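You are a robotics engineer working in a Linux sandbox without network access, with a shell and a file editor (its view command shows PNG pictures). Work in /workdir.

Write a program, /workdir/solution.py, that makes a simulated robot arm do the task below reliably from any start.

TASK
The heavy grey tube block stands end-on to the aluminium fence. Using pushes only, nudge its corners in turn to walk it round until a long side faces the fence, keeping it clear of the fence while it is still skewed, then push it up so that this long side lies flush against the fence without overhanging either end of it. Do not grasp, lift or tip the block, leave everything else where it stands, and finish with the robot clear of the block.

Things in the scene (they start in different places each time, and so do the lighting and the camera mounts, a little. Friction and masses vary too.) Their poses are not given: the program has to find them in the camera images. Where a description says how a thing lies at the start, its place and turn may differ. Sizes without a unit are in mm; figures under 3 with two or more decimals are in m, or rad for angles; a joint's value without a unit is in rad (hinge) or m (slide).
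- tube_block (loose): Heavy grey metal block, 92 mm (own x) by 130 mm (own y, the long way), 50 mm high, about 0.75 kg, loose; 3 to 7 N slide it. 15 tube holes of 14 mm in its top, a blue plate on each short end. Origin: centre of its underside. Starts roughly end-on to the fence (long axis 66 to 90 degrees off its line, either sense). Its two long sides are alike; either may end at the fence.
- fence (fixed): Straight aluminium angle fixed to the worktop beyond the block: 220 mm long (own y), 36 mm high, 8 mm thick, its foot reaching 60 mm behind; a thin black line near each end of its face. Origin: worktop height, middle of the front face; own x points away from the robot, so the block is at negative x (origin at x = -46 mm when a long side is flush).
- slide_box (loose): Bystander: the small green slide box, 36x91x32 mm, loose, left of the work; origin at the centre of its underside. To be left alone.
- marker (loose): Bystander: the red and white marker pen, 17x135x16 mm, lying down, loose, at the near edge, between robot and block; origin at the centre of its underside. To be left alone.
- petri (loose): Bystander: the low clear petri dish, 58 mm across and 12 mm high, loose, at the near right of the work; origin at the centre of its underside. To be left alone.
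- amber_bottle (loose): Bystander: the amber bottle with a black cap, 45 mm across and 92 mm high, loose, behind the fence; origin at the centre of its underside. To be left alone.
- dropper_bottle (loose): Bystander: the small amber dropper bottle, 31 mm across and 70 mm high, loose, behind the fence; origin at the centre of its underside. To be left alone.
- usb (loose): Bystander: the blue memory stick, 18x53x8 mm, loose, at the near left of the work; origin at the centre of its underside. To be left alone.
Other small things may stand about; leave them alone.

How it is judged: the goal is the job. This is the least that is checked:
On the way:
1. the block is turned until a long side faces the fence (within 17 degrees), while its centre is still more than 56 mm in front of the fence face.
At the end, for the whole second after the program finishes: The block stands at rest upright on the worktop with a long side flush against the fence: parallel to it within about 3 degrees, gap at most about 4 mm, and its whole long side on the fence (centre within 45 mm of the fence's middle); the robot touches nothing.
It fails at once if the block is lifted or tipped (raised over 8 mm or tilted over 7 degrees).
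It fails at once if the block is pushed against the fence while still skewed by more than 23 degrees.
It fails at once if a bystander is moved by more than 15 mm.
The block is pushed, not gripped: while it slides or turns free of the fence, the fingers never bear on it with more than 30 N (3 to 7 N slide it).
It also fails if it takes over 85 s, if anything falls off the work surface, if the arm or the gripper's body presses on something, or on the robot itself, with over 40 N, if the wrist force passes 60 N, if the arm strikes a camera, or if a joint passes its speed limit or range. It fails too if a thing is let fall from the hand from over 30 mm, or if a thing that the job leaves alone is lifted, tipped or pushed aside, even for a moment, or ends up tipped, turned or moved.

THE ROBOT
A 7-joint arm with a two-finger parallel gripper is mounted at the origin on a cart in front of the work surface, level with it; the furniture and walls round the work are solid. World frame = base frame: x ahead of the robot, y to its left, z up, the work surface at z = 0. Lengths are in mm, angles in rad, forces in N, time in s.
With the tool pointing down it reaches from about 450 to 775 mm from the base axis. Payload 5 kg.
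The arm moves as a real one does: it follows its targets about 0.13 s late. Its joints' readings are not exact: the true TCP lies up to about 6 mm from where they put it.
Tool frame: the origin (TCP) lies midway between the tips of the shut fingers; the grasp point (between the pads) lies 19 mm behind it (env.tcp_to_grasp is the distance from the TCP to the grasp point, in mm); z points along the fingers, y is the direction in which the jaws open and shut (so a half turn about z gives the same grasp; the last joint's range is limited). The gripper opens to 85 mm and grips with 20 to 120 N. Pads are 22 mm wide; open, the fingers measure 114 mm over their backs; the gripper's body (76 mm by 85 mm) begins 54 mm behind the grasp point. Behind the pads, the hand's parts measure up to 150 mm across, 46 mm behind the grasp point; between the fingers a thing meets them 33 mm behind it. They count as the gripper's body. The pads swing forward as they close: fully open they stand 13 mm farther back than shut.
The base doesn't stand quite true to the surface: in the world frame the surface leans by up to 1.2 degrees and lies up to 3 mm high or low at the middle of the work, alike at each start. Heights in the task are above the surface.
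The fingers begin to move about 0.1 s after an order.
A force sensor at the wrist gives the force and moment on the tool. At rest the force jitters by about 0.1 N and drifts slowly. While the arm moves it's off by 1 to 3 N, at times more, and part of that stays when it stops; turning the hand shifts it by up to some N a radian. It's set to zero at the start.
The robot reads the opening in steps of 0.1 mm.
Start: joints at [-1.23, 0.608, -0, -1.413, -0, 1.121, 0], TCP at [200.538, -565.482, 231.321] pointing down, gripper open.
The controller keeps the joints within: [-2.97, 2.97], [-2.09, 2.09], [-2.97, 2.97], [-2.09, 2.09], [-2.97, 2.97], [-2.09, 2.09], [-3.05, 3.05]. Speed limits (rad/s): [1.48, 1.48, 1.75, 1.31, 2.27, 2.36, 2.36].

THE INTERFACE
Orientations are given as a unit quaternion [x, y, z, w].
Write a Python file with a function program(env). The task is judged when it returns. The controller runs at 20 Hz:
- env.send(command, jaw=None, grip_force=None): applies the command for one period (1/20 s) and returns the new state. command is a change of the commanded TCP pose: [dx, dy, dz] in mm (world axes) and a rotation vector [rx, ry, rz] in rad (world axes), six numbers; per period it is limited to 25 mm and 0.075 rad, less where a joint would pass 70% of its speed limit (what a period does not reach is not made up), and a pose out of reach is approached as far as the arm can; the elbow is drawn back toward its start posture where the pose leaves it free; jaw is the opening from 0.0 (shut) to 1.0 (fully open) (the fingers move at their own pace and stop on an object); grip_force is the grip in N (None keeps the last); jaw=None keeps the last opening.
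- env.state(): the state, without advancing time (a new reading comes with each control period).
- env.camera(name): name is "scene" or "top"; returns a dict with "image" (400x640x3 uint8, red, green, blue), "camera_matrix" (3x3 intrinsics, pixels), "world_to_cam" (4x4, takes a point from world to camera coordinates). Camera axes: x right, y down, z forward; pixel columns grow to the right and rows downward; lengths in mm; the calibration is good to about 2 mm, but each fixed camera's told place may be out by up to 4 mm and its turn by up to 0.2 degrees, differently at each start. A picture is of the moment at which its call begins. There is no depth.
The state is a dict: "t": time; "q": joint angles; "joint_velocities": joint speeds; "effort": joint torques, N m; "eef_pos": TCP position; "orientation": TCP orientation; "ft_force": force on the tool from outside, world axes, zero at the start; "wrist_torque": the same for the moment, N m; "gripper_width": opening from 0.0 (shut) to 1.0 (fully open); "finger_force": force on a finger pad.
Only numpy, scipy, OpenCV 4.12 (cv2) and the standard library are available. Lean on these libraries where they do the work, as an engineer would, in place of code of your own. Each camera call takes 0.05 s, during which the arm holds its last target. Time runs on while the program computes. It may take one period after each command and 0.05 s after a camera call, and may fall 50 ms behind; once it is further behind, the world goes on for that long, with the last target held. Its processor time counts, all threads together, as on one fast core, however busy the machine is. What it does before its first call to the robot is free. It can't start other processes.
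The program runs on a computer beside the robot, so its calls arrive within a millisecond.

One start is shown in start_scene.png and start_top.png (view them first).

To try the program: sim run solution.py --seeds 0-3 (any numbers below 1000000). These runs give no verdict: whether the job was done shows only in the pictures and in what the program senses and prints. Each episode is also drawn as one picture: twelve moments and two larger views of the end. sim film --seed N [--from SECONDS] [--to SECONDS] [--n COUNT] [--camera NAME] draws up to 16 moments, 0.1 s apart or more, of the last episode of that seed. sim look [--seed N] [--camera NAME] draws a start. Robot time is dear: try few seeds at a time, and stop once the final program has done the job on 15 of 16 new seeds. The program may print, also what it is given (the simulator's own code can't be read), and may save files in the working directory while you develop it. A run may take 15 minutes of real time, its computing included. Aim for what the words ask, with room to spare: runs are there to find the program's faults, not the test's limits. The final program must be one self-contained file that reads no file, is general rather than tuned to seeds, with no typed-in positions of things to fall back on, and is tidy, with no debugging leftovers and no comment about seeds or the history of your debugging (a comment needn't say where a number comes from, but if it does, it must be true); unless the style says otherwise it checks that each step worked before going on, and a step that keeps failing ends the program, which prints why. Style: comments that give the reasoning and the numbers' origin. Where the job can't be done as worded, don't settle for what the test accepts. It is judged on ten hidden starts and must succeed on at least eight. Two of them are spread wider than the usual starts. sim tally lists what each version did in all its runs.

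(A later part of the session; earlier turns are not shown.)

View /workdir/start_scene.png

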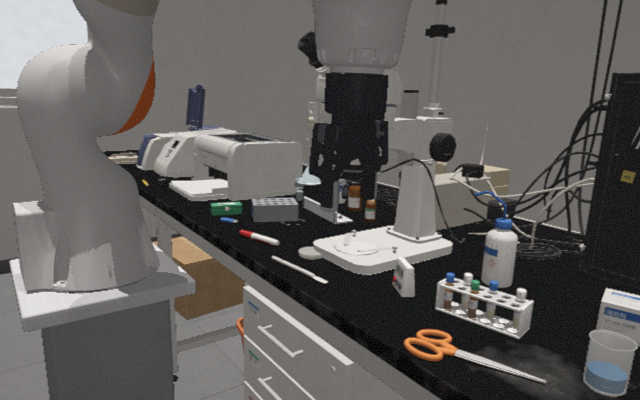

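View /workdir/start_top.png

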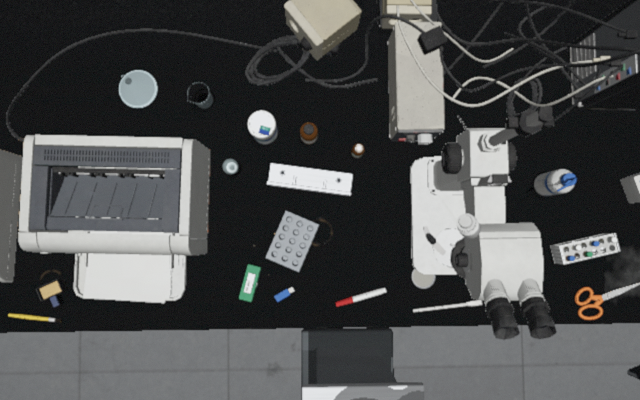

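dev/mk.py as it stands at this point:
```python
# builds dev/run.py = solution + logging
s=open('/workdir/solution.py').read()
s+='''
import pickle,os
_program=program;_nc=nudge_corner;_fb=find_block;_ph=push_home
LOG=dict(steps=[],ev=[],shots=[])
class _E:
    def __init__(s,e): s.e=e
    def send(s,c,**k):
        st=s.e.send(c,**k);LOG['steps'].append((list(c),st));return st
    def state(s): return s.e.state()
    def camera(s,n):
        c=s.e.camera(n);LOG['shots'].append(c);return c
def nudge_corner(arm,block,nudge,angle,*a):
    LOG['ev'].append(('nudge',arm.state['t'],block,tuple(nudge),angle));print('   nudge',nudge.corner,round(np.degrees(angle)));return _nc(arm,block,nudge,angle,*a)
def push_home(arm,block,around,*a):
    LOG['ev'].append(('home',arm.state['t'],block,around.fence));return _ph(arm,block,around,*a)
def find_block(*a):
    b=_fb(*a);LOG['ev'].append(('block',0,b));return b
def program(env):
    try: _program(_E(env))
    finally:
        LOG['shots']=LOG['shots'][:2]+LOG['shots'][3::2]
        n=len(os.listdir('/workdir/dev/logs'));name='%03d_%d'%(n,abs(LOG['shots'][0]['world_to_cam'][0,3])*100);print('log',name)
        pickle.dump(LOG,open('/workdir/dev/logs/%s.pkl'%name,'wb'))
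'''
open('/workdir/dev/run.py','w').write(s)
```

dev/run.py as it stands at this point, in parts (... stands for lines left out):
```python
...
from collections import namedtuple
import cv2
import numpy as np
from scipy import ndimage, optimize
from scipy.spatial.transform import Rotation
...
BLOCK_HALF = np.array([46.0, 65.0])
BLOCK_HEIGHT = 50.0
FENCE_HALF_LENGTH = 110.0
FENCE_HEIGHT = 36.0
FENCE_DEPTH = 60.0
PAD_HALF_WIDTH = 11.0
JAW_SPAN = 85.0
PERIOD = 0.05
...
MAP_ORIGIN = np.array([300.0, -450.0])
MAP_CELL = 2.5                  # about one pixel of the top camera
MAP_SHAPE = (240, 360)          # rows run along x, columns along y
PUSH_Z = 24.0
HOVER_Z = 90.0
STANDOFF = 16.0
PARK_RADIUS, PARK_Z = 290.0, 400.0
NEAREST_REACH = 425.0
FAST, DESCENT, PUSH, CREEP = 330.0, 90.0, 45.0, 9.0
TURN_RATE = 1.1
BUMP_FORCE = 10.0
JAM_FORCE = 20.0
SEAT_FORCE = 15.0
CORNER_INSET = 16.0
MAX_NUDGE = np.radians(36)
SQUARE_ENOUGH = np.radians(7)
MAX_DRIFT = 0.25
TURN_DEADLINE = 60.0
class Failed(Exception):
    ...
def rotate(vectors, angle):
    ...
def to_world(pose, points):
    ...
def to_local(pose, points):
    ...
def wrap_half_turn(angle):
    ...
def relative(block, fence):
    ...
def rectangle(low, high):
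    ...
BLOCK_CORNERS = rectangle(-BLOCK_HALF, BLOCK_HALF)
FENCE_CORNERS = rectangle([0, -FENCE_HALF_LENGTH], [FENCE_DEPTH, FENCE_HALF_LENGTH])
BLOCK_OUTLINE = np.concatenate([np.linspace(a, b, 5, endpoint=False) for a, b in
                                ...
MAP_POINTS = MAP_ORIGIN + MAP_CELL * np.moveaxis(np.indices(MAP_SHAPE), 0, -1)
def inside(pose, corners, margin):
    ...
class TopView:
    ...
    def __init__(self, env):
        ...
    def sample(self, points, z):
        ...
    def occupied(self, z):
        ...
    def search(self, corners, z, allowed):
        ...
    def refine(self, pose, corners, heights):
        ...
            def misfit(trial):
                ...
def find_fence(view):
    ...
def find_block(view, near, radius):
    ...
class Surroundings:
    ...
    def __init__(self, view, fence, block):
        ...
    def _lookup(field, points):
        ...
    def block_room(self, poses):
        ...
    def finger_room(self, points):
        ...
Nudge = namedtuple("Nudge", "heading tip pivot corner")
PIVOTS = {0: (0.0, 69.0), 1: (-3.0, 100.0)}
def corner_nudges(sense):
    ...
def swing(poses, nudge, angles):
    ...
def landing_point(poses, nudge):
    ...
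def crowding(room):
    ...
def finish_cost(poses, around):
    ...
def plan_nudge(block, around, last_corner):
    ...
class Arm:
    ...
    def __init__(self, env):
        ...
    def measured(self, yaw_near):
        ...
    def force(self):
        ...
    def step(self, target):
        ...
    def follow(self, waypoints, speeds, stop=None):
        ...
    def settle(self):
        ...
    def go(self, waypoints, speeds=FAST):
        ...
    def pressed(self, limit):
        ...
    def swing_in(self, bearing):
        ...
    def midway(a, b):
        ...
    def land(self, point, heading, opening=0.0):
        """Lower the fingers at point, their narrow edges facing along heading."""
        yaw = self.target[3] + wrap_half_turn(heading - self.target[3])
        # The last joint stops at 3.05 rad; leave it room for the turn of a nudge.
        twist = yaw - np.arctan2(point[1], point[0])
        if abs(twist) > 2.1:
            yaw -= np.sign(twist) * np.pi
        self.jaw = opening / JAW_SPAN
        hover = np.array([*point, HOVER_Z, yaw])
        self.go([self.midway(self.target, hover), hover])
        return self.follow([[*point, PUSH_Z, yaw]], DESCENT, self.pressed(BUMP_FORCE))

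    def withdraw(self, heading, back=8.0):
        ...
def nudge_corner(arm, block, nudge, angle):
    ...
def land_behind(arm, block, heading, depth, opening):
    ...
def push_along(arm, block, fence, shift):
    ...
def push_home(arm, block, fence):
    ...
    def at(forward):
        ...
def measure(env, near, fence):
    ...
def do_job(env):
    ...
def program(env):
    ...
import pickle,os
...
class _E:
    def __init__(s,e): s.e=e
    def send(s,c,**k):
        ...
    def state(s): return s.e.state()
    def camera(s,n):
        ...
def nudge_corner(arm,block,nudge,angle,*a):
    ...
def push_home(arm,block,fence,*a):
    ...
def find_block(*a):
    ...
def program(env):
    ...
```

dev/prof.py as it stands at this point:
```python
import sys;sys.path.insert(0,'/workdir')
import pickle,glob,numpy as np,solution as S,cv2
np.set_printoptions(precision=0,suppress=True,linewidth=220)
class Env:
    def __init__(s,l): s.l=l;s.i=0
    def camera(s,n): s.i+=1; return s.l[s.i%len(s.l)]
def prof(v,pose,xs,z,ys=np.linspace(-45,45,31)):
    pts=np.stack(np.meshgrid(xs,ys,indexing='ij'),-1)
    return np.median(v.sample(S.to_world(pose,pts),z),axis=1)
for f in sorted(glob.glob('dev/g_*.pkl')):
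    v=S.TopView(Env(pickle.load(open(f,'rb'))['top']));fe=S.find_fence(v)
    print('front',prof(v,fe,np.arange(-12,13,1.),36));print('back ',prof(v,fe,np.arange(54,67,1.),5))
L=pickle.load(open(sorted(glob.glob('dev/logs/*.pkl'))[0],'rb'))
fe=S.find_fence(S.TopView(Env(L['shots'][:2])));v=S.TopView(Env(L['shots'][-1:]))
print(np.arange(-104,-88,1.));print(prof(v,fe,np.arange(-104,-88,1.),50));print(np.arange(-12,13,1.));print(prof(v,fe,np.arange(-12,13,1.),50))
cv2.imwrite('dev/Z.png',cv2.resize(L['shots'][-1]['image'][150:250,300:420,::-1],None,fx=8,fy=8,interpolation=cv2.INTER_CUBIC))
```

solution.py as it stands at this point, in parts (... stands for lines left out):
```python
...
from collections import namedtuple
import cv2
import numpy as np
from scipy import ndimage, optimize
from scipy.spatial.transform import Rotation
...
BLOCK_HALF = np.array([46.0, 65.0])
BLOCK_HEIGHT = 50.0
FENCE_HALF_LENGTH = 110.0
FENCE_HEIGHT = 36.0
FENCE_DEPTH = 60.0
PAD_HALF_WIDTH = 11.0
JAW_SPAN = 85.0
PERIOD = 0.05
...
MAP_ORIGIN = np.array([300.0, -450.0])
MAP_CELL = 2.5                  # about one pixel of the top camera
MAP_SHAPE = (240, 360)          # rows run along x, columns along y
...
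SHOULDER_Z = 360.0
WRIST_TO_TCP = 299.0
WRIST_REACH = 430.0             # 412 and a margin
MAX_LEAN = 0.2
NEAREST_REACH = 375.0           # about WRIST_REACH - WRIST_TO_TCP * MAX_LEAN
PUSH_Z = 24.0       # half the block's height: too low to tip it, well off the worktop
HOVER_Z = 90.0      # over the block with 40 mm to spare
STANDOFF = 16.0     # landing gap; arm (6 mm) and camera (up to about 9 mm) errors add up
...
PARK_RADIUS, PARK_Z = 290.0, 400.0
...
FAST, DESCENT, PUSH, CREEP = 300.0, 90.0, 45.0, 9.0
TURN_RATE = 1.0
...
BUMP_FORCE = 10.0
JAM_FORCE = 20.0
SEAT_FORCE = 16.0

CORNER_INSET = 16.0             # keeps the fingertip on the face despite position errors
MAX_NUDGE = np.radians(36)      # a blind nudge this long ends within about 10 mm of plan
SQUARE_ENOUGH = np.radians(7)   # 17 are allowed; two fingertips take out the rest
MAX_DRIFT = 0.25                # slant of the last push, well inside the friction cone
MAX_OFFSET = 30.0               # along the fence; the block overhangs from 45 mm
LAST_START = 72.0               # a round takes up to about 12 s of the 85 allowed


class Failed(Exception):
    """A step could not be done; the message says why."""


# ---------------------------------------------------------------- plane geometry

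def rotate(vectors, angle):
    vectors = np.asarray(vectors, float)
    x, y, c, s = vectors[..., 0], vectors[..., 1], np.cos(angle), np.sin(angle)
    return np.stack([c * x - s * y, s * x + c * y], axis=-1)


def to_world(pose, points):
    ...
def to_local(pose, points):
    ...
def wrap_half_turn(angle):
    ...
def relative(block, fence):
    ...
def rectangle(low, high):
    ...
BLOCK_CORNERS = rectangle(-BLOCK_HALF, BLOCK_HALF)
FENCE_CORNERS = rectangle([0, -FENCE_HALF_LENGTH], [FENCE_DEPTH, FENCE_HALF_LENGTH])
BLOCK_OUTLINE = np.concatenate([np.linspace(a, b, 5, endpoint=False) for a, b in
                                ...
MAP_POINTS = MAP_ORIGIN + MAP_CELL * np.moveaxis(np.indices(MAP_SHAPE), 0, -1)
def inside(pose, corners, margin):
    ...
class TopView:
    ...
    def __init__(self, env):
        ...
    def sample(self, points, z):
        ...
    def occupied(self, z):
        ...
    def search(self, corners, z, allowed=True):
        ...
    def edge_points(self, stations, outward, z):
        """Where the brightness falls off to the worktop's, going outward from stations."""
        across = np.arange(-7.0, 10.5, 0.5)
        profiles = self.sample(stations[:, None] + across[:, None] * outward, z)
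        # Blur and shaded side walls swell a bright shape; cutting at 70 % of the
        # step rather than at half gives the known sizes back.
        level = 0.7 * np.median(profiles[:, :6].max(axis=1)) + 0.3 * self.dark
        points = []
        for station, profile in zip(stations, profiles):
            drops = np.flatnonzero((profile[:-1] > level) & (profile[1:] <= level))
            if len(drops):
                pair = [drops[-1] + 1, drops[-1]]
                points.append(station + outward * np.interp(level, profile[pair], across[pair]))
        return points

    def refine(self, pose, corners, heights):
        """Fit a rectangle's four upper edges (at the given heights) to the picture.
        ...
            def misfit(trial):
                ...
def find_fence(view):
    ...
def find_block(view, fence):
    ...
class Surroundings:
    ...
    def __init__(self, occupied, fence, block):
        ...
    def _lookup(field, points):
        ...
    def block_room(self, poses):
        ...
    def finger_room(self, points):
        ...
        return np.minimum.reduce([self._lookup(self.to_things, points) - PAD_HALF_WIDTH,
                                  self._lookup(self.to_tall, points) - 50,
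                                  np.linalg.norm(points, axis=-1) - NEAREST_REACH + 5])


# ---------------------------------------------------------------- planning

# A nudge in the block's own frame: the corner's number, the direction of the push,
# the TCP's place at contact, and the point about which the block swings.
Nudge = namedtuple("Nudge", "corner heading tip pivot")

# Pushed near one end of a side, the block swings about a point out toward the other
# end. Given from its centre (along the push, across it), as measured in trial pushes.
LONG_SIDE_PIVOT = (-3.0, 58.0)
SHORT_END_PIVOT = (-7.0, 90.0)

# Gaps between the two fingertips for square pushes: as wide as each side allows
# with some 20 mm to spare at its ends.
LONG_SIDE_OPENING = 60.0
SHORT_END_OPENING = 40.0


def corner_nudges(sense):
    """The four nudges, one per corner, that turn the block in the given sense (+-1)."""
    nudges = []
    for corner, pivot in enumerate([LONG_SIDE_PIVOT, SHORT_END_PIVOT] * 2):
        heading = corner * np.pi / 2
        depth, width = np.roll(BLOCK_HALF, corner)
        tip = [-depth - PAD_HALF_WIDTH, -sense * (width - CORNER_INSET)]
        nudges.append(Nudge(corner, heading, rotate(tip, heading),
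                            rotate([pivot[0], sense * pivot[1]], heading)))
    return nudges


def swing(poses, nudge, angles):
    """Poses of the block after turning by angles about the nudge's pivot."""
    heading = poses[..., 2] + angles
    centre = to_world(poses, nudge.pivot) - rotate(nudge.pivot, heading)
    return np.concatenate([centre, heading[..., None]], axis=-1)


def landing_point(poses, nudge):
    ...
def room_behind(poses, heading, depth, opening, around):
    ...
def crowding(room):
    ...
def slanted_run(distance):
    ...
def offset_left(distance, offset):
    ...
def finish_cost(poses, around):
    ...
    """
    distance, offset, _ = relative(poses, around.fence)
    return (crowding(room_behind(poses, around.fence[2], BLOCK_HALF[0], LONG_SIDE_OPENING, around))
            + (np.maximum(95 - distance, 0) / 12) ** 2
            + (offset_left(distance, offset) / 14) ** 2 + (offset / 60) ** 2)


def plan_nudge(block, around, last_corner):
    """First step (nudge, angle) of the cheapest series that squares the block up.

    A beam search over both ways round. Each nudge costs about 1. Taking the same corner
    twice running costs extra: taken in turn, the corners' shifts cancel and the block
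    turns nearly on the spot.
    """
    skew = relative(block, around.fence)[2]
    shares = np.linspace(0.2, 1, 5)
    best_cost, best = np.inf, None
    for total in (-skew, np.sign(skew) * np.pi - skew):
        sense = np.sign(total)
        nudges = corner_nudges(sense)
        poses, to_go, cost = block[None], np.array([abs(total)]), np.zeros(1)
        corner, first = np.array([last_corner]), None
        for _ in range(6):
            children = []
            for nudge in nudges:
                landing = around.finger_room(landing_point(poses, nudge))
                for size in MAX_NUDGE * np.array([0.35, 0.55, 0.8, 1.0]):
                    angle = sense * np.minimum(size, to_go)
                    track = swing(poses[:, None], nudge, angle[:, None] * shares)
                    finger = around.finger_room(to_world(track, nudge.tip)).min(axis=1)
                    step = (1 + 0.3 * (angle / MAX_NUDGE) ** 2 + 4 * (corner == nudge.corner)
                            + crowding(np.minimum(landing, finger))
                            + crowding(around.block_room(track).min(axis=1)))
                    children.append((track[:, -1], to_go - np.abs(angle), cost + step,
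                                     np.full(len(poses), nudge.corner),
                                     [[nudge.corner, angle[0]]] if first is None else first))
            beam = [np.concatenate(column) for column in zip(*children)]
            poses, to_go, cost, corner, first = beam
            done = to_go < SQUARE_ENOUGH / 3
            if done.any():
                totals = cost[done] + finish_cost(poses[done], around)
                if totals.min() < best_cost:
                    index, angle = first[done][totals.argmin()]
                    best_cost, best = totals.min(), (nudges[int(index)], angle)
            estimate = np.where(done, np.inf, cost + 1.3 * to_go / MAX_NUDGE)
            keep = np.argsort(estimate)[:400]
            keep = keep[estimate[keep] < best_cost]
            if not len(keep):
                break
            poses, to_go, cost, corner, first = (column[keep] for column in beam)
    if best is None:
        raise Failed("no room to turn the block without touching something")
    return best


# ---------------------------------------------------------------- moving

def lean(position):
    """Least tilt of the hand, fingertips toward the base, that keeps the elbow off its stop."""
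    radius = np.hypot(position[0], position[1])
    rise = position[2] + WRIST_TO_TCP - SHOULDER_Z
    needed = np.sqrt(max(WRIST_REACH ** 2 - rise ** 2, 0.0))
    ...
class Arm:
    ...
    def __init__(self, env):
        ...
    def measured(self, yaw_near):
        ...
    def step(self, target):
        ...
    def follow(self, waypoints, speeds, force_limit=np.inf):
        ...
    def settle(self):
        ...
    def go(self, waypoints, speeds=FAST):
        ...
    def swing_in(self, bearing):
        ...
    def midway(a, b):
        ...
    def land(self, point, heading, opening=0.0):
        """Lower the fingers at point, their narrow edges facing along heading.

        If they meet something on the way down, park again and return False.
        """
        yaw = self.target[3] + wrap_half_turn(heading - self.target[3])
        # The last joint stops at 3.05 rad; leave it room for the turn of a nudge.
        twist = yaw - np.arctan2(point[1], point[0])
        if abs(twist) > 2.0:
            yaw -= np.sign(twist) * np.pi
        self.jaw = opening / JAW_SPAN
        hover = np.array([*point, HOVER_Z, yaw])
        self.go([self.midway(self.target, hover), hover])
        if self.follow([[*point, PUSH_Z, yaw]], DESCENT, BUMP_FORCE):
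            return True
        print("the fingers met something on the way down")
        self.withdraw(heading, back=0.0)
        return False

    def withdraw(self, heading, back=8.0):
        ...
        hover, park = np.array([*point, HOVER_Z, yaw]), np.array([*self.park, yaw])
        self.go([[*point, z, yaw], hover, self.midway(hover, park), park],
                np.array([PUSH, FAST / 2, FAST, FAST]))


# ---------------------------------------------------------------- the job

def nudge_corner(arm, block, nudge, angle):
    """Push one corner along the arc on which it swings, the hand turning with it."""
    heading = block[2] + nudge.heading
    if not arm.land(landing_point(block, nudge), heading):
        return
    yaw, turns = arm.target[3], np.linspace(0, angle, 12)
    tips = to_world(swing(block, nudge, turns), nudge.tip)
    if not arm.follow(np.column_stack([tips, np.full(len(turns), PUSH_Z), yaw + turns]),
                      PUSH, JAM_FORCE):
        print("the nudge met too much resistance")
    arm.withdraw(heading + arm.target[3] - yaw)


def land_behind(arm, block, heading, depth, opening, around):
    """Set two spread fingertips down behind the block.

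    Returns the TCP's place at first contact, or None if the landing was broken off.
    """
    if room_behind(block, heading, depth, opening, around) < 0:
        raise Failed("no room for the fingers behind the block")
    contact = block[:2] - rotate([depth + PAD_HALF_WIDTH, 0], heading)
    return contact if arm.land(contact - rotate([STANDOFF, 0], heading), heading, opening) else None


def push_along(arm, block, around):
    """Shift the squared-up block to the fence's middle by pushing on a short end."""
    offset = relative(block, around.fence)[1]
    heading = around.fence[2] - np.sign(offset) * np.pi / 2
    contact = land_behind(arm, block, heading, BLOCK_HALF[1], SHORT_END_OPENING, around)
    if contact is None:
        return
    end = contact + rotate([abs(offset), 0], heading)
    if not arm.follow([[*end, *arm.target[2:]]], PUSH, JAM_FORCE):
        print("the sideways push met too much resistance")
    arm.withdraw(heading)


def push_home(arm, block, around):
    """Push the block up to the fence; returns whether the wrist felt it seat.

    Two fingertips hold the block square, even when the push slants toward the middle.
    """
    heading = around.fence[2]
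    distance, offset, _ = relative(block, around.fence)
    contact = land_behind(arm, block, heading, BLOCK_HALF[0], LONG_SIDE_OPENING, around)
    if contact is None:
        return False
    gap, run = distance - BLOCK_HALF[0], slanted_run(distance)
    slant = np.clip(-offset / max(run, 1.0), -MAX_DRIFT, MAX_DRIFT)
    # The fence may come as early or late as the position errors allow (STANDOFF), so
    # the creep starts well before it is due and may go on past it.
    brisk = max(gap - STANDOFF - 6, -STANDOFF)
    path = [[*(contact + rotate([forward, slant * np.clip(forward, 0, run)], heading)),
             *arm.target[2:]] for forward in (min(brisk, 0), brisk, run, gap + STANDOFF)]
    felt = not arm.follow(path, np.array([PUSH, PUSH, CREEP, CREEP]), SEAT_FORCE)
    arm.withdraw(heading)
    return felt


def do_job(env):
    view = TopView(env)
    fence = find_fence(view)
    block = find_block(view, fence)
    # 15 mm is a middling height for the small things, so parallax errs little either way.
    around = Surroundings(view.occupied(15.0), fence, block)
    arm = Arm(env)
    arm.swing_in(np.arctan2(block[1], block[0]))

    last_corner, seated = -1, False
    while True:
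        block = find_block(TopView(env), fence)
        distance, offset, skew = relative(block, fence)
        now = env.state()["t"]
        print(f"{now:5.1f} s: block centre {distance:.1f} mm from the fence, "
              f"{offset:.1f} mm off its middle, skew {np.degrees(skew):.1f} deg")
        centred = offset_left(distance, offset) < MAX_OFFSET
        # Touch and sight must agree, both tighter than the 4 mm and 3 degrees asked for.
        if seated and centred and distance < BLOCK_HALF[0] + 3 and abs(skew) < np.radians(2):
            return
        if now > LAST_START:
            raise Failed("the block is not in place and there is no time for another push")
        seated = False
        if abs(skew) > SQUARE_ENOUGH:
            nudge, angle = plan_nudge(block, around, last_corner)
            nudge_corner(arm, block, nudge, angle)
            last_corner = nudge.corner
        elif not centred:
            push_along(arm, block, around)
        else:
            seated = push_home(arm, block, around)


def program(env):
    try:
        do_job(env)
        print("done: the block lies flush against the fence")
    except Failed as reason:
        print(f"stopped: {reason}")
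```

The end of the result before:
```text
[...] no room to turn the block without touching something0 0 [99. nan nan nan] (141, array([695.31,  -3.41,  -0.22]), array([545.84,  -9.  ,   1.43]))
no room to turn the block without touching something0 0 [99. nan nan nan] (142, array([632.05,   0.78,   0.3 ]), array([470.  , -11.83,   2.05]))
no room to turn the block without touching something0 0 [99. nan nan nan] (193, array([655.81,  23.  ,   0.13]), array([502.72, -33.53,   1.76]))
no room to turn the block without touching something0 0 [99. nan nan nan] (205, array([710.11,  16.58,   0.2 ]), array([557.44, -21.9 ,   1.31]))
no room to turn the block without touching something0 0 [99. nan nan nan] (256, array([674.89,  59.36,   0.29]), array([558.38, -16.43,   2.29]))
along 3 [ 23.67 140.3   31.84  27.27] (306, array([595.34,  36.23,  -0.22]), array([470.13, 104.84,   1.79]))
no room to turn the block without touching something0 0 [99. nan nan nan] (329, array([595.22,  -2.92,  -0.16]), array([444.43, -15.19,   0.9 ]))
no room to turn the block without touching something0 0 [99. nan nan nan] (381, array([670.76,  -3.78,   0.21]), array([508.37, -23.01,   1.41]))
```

```bash
cd /workdir; python3 - <<'E'
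s=open('solution.py').read()
a=s.index("def plan_nudge");b=s.index("# ---------------------------------------------------------------- moving")
s=s[:a]+'''def plan_nudge(block, around, last_corner):
    """First step (nudge, angle) of the cheapest series that squares the block up.

    A beam search, free to turn either way, also back and forth to get out of a tight
    spot. Each nudge costs about 1. Taking the same corner twice running costs extra:
    taken in turn, the corners' shifts cancel and the block turns nearly on the spot.
    """
    shares = np.linspace(0.25, 1, 4)
    poses, cost, corner, first = block[None], np.zeros(1), np.array([last_corner]), None
    best_cost, best = np.inf, None
    for _ in range(MAX_PLAN):
        children = []
        for index, nudge in enumerate(NUDGES):
            to_go = (nudge.sense * (around.fence[2] - poses[:, 2])) % np.pi
            landing = around.finger_room(landing_point(poses, nudge))
            for size in MAX_NUDGE * np.array([0.3, 0.55, 0.8, 1.0]):
                angle = nudge.sense * np.minimum(size, to_go)
                track = swing(poses[:, None], nudge, angle[:, None] * shares)
                finger = around.finger_room(to_world(track, nudge.tip)).min(axis=1)
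                step = (1 + 0.3 * (angle / MAX_NUDGE) ** 2 + 4 * (corner == nudge.corner)
                        + crowding(np.minimum(landing, finger))
                        + crowding(around.block_room(track).min(axis=1)))
                children.append((track[:, -1], cost + step, np.full(len(poses), nudge.corner),
                                 [[index, angle[0]]] if first is None else first))
        beam = [np.concatenate(column) for column in zip(*children)]
        poses, cost, corner, first = beam
        skew = np.abs(relative(poses, around.fence)[2])
        done = skew < SQUARE_ENOUGH / 3
        if done.any():
            totals = cost[done] + finish_cost(poses[done], around)
            if totals.min() < best_cost:
                index, angle = first[done][totals.argmin()]
                best_cost, best = totals.min(), (NUDGES[int(index)], angle)
        estimate = np.where(done, np.inf, cost + 1.3 * skew / MAX_NUDGE)
        keep = np.argsort(estimate)[:300]
        keep = keep[estimate[keep] < best_cost]
        if not len(keep):
            break
        poses, cost, corner, first = (column[keep] for column in beam)
    if best is None:
        raise Failed("no room to turn the block without touching something")
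    return best


'''+s[b:]
a=s.index("def corner_nudges");b=s.index("def swing(")
s=s[:a]+'''def make_nudge(side, sense):
    """The push near one end of a side (0 to 3) that turns the block in sense (+-1)."""
    heading = side * np.pi / 2
    depth, width = np.roll(BLOCK_HALF, side)
    along, across = SHORT_END_PIVOT if side % 2 else LONG_SIDE_PIVOT
    tip = [-depth - PAD_HALF_WIDTH, -sense * (width - CORNER_INSET)]
    corner = side if sense > 0 else (side - 1) % 4
    return Nudge(corner, sense, heading, rotate(tip, heading),
                 rotate([along, sense * across], heading))


NUDGES = [make_nudge(side, sense) for side in range(4) for sense in (1, -1)]


'''+s[b:]
s=s.replace('''# A nudge in the block's own frame: the corner's number, the direction of the push,
# the TCP's place at contact, and the point about which the block swings.
Nudge = namedtuple("Nudge", "corner heading tip pivot")''','''# A nudge in the block's own frame: the corner's number, the sense of the turn, the
# direction of the push, the TCP's place at contact, and the point the block swings about.
Nudge = namedtuple("Nudge", "corner sense heading tip pivot")''')
s=s.replace("LAST_START =","MAX_PLAN = 7                    # nudges of about 8 s each that fit into the time\nLAST_START =")
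s=s.replace('''    last_corner, seated = -1, False
    while True:
        block = find_block(TopView(env), fence)
''','''    last_corner, seated = -1, False
    while True:
        seen = find_block(TopView(env), fence)
        # Keep the heading continuous, so that the corners keep their numbers.
        block = np.append(seen[:2], block[2] + wrap_half_turn(seen[2] - block[2]))
''')
open('solution.py','w').write(s)
E
sed -i 's/nudge.corner%2/X/; s/n.corner%2/int(round(n.heading\/1.5708))%2/' dev/an.py
export OMP_NUM_THREADS=1; python3 dev/mc.py 1 400; python3 dev/mc.py 1.5 400
```

```text
Counter({'ok': 397, 'no room to turn the block without touching something0': 3}) Counter({3: 260, 2: 121, 4: 15, 0: 3, 5: 1})
minroom dist offleft behind same time
[[ 17.09  88.68   0.     9.16   0.     0.  ]
 [ 22.11  96.4    0.    22.68   0.     0.01]
 [ 28.07 110.03   0.    29.02   0.     0.02]
 [ 46.38 138.6    0.    55.05   0.     0.08]
 [ 68.07 174.2    1.09  87.76   0.     0.11]
 [ 80.   199.06   7.57 103.71   0.     0.16]
 [ 99.   223.11  22.32 123.07   0.     0.39]]
no room to turn the block without touching something0 0 [99. nan nan nan] (79, array([692.76,  12.89,   0.18]), array([542.04, -37.65,   1.43]))
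no room to turn the block without touching something0 0 [99. nan nan nan] (83, array([638.48,   8.03,   0.05]), array([487.33,  -8.99,   1.41]))
no room to turn the block without touching something0 0 [99. nan nan nan] (190, array([657.85,  14.96,   0.21]), array([514.97,  -9.81,   2.1 ]))
Counter({'ok': 388, 'no room to turn the block without touching something0': 8, 'along': 2, 'no room to turn the block without touching something2': 2}) Counter({2: 198, 3: 174, 4: 18, 0: 8, 5: 2})
minroom dist offleft behind same time
[[  7.33  80.83   0.     5.53   0.     0.  ]
 [ 19.45  94.74   0.    16.65   0.     0.01]
 [ 26.65 105.68   0.    27.06   0.     0.01]
 [ 45.33 131.73   0.    55.22   0.     0.03]
 [ 69.98 172.22   3.29  94.     0.     0.11]
 [ 84.29 201.08  15.11 113.37   0.     0.24]
 [ 99.   221.46  40.34 155.82   1.     0.38]]
along 3 [ 24.89 137.88  40.34  17.25] (10, array([688.15,  -7.38,   0.26]), array([529.52, -18.24,   1.58]))
no room to turn the block without touching something0 0 [99. nan nan nan] (17, array([701.59,  -1.54,   0.04]), array([550.6 , -30.99,   1.46]))
no room to turn the block without touching something0 0 [99. nan nan nan] (24, array([632.09,  64.4 ,   0.05]), array([484.19,  62.83,   1.71]))
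no room to turn the block without touching something0 0 [99. nan nan nan] (70, array([594.14,  12.96,   0.08]), array([460.53,  -7.49,   1.4 ]))
no room to turn the block without touching something0 0 [99. nan nan nan] (86, array([670.59,   2.35,   0.07]), array([519.97, -19.73,   2.01]))
no room to turn the block without touching something2 2 [11. nan nan nan] (135, array([661.51,  30.8 ,   0.25]), array([538.16, -25.01,   1.43]))
no room to turn the block without touching something0 0 [99. nan nan nan] (141, array([695.31,  -3.41,  -0.22]), array([545.84,  -9.  ,   1.43]))
along 5 [30.19 99.54 33.81 32.62] (142, array([632.05,   0.78,   0.3 ]), array([470.  , -11.83,   2.05]))
no room to turn the block without touching something0 0 [99. nan nan nan] (193, array([655.81,  23.  ,   0.13]), array([502.72, -33.53,   1.76]))
no room to turn the block without touching something0 0 [99. nan nan nan] (256, array([674.89,  59.36,   0.29]), array([558.38, -16.43,   2.29]))
no room to turn the block without touching something2 2 [7.33  nan  nan  nan] (329, array([595.22,  -2.92,  -0.16]), array([444.43, -15.19,   0.9 ]))
no room to turn the block without touching something0 0 [99. nan nan nan] (381, array([670.76,  -3.78,   0.21]), array([508.37, -23.01,   1.41]))
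```

```bash
cd /workdir; python3 dev/mk.py; sim run dev/run.py --seeds 1,5;  python3 dev/an.py 6
```

```text
seed 1: ran (38.85 s, 1.6 s of it while the program computed)
  peaks (forces smoothed over 0.04 s; joint_speed as a share of its limit): {'wrist_N': 20.86, 'joint_speed': 0.51}
  printed:
      4.3 s: block centre 148.7 mm from the fence, -4.6 mm off its middle, skew 85.7 deg
       nudge 0 -29
     11.9 s: block centre 108.8 mm from the fence, -23.0 mm off its middle, skew 56.3 deg
       nudge 2 -20
     19.7 s: block centre 128.2 mm from the fence, 0.7 mm off its middle, skew 36.2 deg
       nudge 1 -36
     27.8 s: block centre 94.0 mm from the fence, 9.7 mm off its middle, skew -0.9 deg
     37.5 s: block centre 46.4 mm from the fence, 0.5 mm off its middle, skew -0.6 deg
    done: the block lies flush against the fence
    log 006_12339
seed 5: ran (36.85 s, 1.25 s of it while the program computed)
  peaks (forces smoothed over 0.04 s; joint_speed as a share of its limit): {'wrist_N': 18.5, 'joint_speed': 0.55}
  printed:
      4.2 s: block centre 153.0 mm from the fence, -7.5 mm off its middle, skew 69.1 deg
       nudge 2 -29
     11.7 s: block centre 116.9 mm from the fence, -38.3 mm off its middle, skew 39.7 deg
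       nudge 3 -20
     18.9 s: block centre 98.3 mm from the fence, -29.6 mm off its middle, skew 19.2 deg
       nudge 0 -19
     26.3 s: block centre 98.9 mm from the fence, -2.4 mm off its middle, skew 1.1 deg
     35.5 s: block centre 46.7 mm from the fence, -2.1 mm off its middle, skew -0.6 deg
    done: the block lies flush against the fence
    log 007_12768
seed 1 drawn, picture: /workdir/pics/film_14_1.png
seed 5 drawn, picture: /workdir/pics/film_14_5.png
2 run
dev/logs/006_12339.pkl q min [-1.23 -0.28 -0.14 -2.04 -0.26  0.43 -0.69] max [ 0.27  0.92  0.43 -1.41  0.13  1.41  0.82]
  side 1 cmd -29 got -29.4 pivot [-8.71 85.96] pos err [-1.28 -1.  ] tip(in,tocorner) [0.46 0.6 ] Fmax 5.5
  side 1 cmd -20 got -20.2 pivot [-10.64  86.97] pos err [1.21 0.89] tip(in,tocorner) [0.08 1.01] Fmax 3.1
  side 0 cmd -36 got -37.1 pivot [-2.85 55.52] pos err [-0.34 -0.52] tip(in,tocorner) [-0.5  -0.63] Fmax 4.2
dev/logs/007_12768.pkl q min [-1.23 -0.29 -0.18 -2.04 -0.26  0.43 -1.93] max [ 0.26  0.78  0.48 -1.41  0.12  1.41  1.25]
  side 1 cmd -29 got -29.4 pivot [-7.86 93.14] pos err [ 1.42 -2.2 ] tip(in,tocorner) [-2.93 -0.73] Fmax 4.3
  side 0 cmd -20 got -20.5 pivot [-4.4  57.54] pos err [ 0.76 -0.38] tip(in,tocorner) [-1.24 -0.15] Fmax 3.5
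  side 1 cmd -19 got -18.1 pivot [-13.21  85.58] pos err [ 1.79 -2.96] tip(in,tocorner) [3.44 3.48] Fmax 3.9
```

```bash
cd /workdir; sim film --seed 5 --from 6.5 --to 33 --n 12 --camera top
```

View /workdir/pics/film_14_5.png

```text
picture: /workdir/pics/part_1_5.png
```

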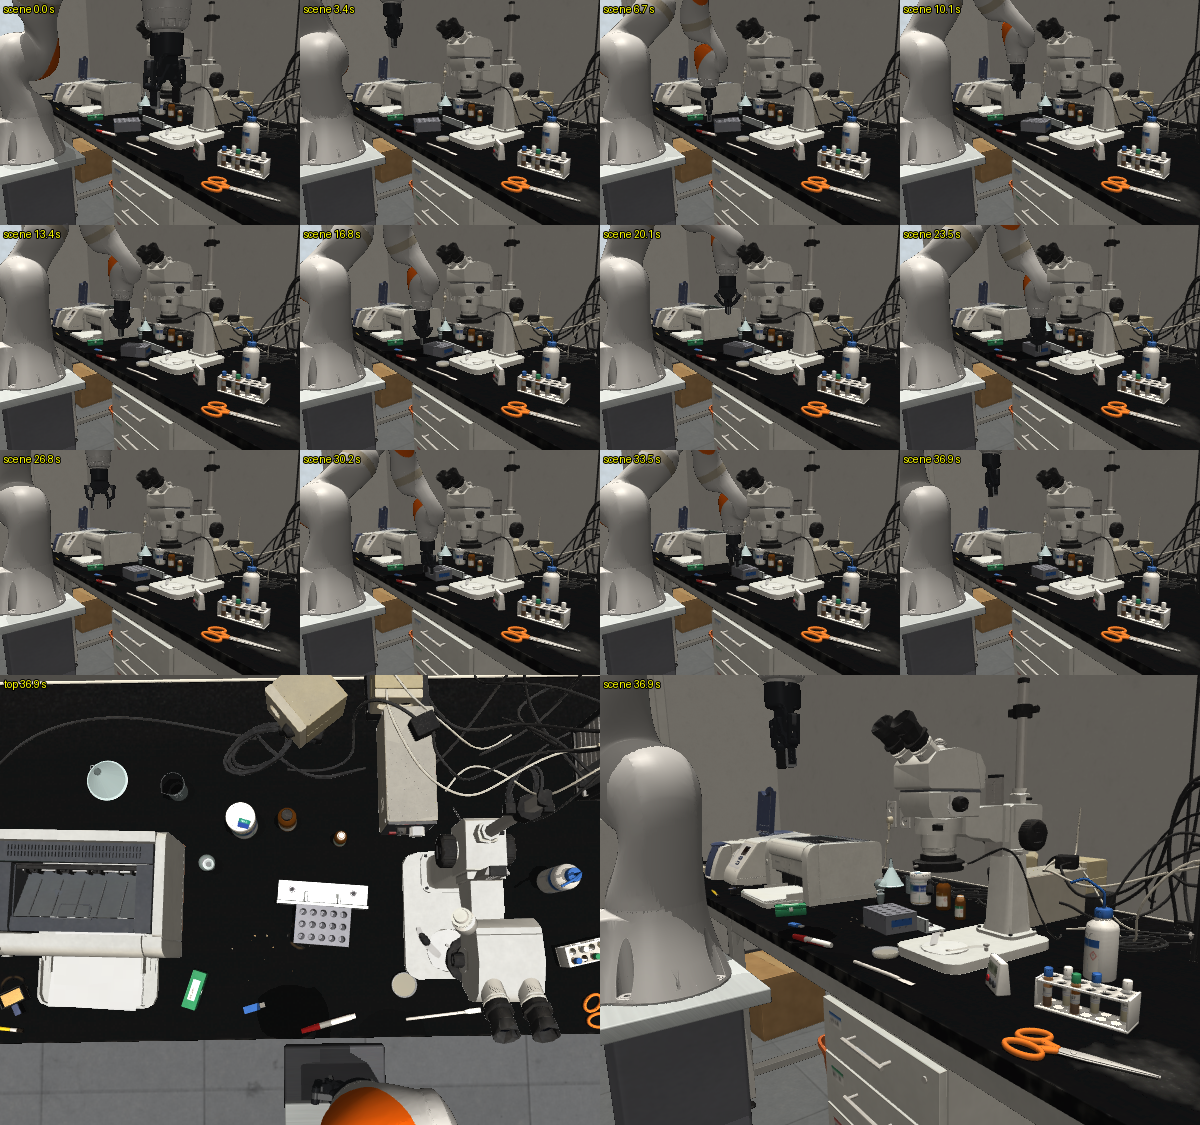

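```bash
cd /workdir; python3 - <<'E'
s=open('solution.py').read()
def rep(a,b):
    global s
    assert s.count(a)==1,a
    s=s.replace(a,b)
rep('''        # Blur and shaded side walls swell a bright shape; cutting at 70 % of the
        # step rather than at half gives the known sizes back.
        level = 0.7 * np.median(profiles[:, :6].max(axis=1)) + 0.3 * self.dark
        points = []
        for station, profile in zip(stations, profiles):
            drops = np.flatnonzero((profile[:-1] > level) & (profile[1:] <= level))
            if len(drops):
''','''        points = []
        for station, profile in zip(stations, profiles):
            # Blur and shaded side walls swell a bright shape; cutting at 70 % of the step
            # rather than at half gives the known sizes back. Each station has its own
            # level, since the arm's shadow may lie across the edge.
            top = profile[:6].max()
            level = 0.7 * top + 0.3 * self.dark
            drops = np.flatnonzero((profile[:-1] > level) & (profile[1:] <= level))
            if top > self.threshold and len(drops):
''')
rep('''class Failed(Exception):
    """A step could not be done; the message says why."""
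''','''class Failed(Exception):
    """The job can't go on; the message says why."""


class Setback(Exception):
    """A push went wrong, but the arm is parked and may look and try again."""
''')
rep('''        """Lower the fingers at point, their narrow edges facing along heading.

        If they meet something on the way down, park again and return False.
        """
''','''        """Lower the fingers at point, their narrow edges facing along heading."""
''')
rep('''        if self.follow([[*point, PUSH_Z, yaw]], DESCENT, BUMP_FORCE):
            return True
        print("the fingers met something on the way down")
        self.withdraw(heading, back=0.0)
        return False
''','''        if not self.follow([[*point, PUSH_Z, yaw]], DESCENT, BUMP_FORCE):
            self.withdraw(heading, back=0.0)
            raise Setback("the fingers met something on the way down")
''')
a=s.index("def nudge_corner");
s=s[:a]+'''def nudge_corner(arm, block, nudge, angle):
    """Push one corner along the arc on which it swings, the hand turning with it."""
    heading = block[2] + nudge.heading
    arm.land(landing_point(block, nudge), heading)
    yaw, turns = arm.target[3], np.linspace(0, angle, 12)
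    tips = to_world(swing(block, nudge, turns), nudge.tip)
    path = np.column_stack([tips, np.full(len(turns), PUSH_Z), yaw + turns])
    free = arm.follow(path, PUSH, JAM_FORCE)
    arm.withdraw(heading + arm.target[3] - yaw)
    if not free:
        raise Setback("the nudge met too much resistance")


def land_behind(arm, block, heading, depth, opening, around):
    """Set two spread fingertips down behind the block; returns the TCP's place at contact."""
    if room_behind(block, heading, depth, opening, around) < 0:
        raise Failed("no room for the fingers behind the block")
    contact = block[:2] - rotate([depth + PAD_HALF_WIDTH, 0], heading)
    arm.land(contact - rotate([STANDOFF, 0], heading), heading, opening)
    return contact


def push_along(arm, block, around):
    """Shift the squared-up block to the fence's middle by pushing on a short end."""
    offset = relative(block, around.fence)[1]
    heading = around.fence[2] - np.sign(offset) * np.pi / 2
    contact = land_behind(arm, block, heading, BLOCK_HALF[1], SHORT_END_OPENING, around)
    end = contact + rotate([abs(offset), 0], heading)
    free = arm.follow([[*end, *arm.target[2:]]], PUSH, JAM_FORCE)
    arm.withdraw(heading)
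    if not free:
        raise Setback("the sideways push met too much resistance")


def push_home(arm, block, around):
    """Push the block up until the wrist feels it seat against the fence.

    Two fingertips hold the block square, even when the push slants toward the middle.
    """
    heading = around.fence[2]
    distance, offset, _ = relative(block, around.fence)
    contact = land_behind(arm, block, heading, BLOCK_HALF[0], LONG_SIDE_OPENING, around)
    gap, run = distance - BLOCK_HALF[0], slanted_run(distance)
    slant = np.clip(-offset / max(run, 1.0), -MAX_DRIFT, MAX_DRIFT)
    # The fence may come as early or late as the position errors allow (STANDOFF), so
    # the creep starts well before it is due and may go on past it.
    brisk = max(gap - STANDOFF - 6, -STANDOFF)
    path = [[*(contact + rotate([forward, slant * np.clip(forward, 0, run)], heading)),
             *arm.target[2:]] for forward in (min(brisk, 0), brisk, run, gap + STANDOFF)]
    free = arm.follow(path, np.array([PUSH, PUSH, CREEP, CREEP]), SEAT_FORCE)
    arm.withdraw(heading)
    if free:
        raise Setback("the wrist did not feel the fence")


def look(env, fence, before):
    """Measure the block anew, keeping its heading continuous so corners keep their numbers."""
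    seen = find_block(TopView(env), fence)
    distance, offset, skew = relative(seen, fence)
    print(f"{env.state()['t']:5.1f} s: block centre {distance:.1f} mm from the fence, "
          f"{offset:.1f} mm off its middle, skew {np.degrees(skew):.1f} deg")
    return np.append(seen[:2], before[2] + wrap_half_turn(seen[2] - before[2]))


def do_job(env):
    view = TopView(env)
    fence = find_fence(view)
    block = find_block(view, fence)
    # 15 mm is a middling height for the small things, so parallax errs little either way.
    around = Surroundings(view.occupied(15.0), fence, block)
    arm = Arm(env)
    arm.swing_in(np.arctan2(block[1], block[0]))
    block = look(env, fence, block)

    last_corner, setbacks = -1, 0
    while env.state()["t"] < LAST_START:
        distance, offset, skew = relative(block, fence)
        try:
            if abs(skew) > SQUARE_ENOUGH:
                nudge, angle = plan_nudge(block, around, last_corner)
                nudge_corner(arm, block, nudge, angle)
                before, block, last_corner = block, look(env, fence, block), nudge.corner
                if (block[2] - before[2]) / angle < 0.2:
                    raise Setback("the nudge hardly turned the block")
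            elif offset_left(distance, offset) > MAX_OFFSET:
                push_along(arm, block, around)
                block = look(env, fence, block)
                if abs(relative(block, fence)[1]) > MAX_OFFSET:
                    raise Setback("the block is still too far along the fence")
            else:
                push_home(arm, block, around)
                block = look(env, fence, block)
                distance, offset, skew = relative(block, fence)
                # Sight must confirm touch, inside the 4 mm, 3 degrees and 45 mm asked for.
                if distance < BLOCK_HALF[0] + 3 and abs(skew) < np.radians(2) and abs(offset) < 38:
                    return
                raise Setback("the block is not flush within the fence's length")
        except Setback as reason:
            setbacks += 1
            if setbacks == MAX_SETBACKS:
                raise Failed(f"{setbacks} pushes went wrong; the last time, {reason}") from None
            print(f"trying again: {reason}")
            block = look(env, fence, block)
    raise Failed("the block is not in place and there is no time for another push")


def program(env):
    try:
        do_job(env)
        print("done: the block lies flush against the fence")
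    except Failed as reason:
        print(f"stopped: {reason}")
'''
rep("LAST_START =","MAX_SETBACKS = 3\nLAST_START =")
open('solution.py','w').write(s)
E
cat > dev/vis.py <<'E'
import sys;sys.path.insert(0,'/workdir')
import pickle,glob,numpy as np,solution as S,cv2
from multiprocessing import Pool
np.set_printoptions(precision=2,suppress=True,linewidth=160)
class Env:
    def __init__(s,l): s.l=l
    def camera(s,n): return s.l
def one(f):
    r=np.random.default_rng(0);L=pickle.load(open(f,'rb'));fe=S.find_fence(S.TopView(Env(L['shots'][0])));out=[];bad=0
    for sh in L['shots'][2:]:
        b=S.find_block(S.TopView(Env(sh)),fe)
        for k in range(4):
            P=sh['camera_matrix']@sh['world_to_cam'][:3];u=P@[*b[:2],50,1];u=u[:2]/u[2]+r.normal(0,25,2)
            m=np.ones((400,640),np.float32);cv2.circle(m,tuple(int(x) for x in u),35,float(r.uniform(.5,.7)),-1)
            im=np.clip(sh['image']*m[...,None]*r.uniform(.6,1.35),0,255)
            try: b2=S.find_block(S.TopView(Env(dict(sh,image=im))),fe);out.append([np.linalg.norm(b2[:2]-b[:2]),np.degrees(abs(S.wrap_half_turn(b2[2]-b[2])))])
            except S.Failed as e: bad+=1;print(e)
    fe2=[S.find_fence(S.TopView(Env(dict(L['shots'][0],image=np.clip(L['shots'][0]['image']*g,0,255)))))-fe for g in(.55,1.4)]
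    return f,np.max(out,0),bad,np.array(S.relative(b,fe))*[1,1,57.3],np.abs(fe2).max(0)
for x in Pool(4).map(one,sorted(glob.glob('dev/logs/*.pkl'))[int(sys.argv[1]):]): print(*x)
E
export OMP_NUM_THREADS=1; python3 dev/vis.py 0
```

```text
block not found (match 0.55, outline 0.75)
dev/logs/000_12898.pkl [0.57 0.36] 0 [47.54 -0.33 -0.51] [0.64 0.24 0.  ]
dev/logs/001_12784.pkl [1.12 0.46] 0 [46.9  -8.79 -0.42] [0.59 0.16 0.  ]
dev/logs/002_12928.pkl [0.53 0.24] 0 [46.93  0.56 -0.77] [0.52 0.31 0.  ]
dev/logs/003_12339.pkl [0.52 0.21] 0 [198.4    5.82   0.47] [0.41 0.01 0.  ]
dev/logs/004_13701.pkl [0.77 0.29] 1 [47.29  3.49 -0.39] [0.5  0.15 0.  ]
dev/logs/005_12768.pkl [0.41 0.15] 0 [176.25 -29.89  -0.86] [0.57 0.2  0.  ]
dev/logs/006_12339.pkl [0.51 0.22] 0 [46.39  0.52 -0.56] [0.41 0.01 0.  ]
dev/logs/007_12768.pkl [0.5  0.25] 0 [46.66 -2.08 -0.58] [0.57 0.2  0.  ]
```

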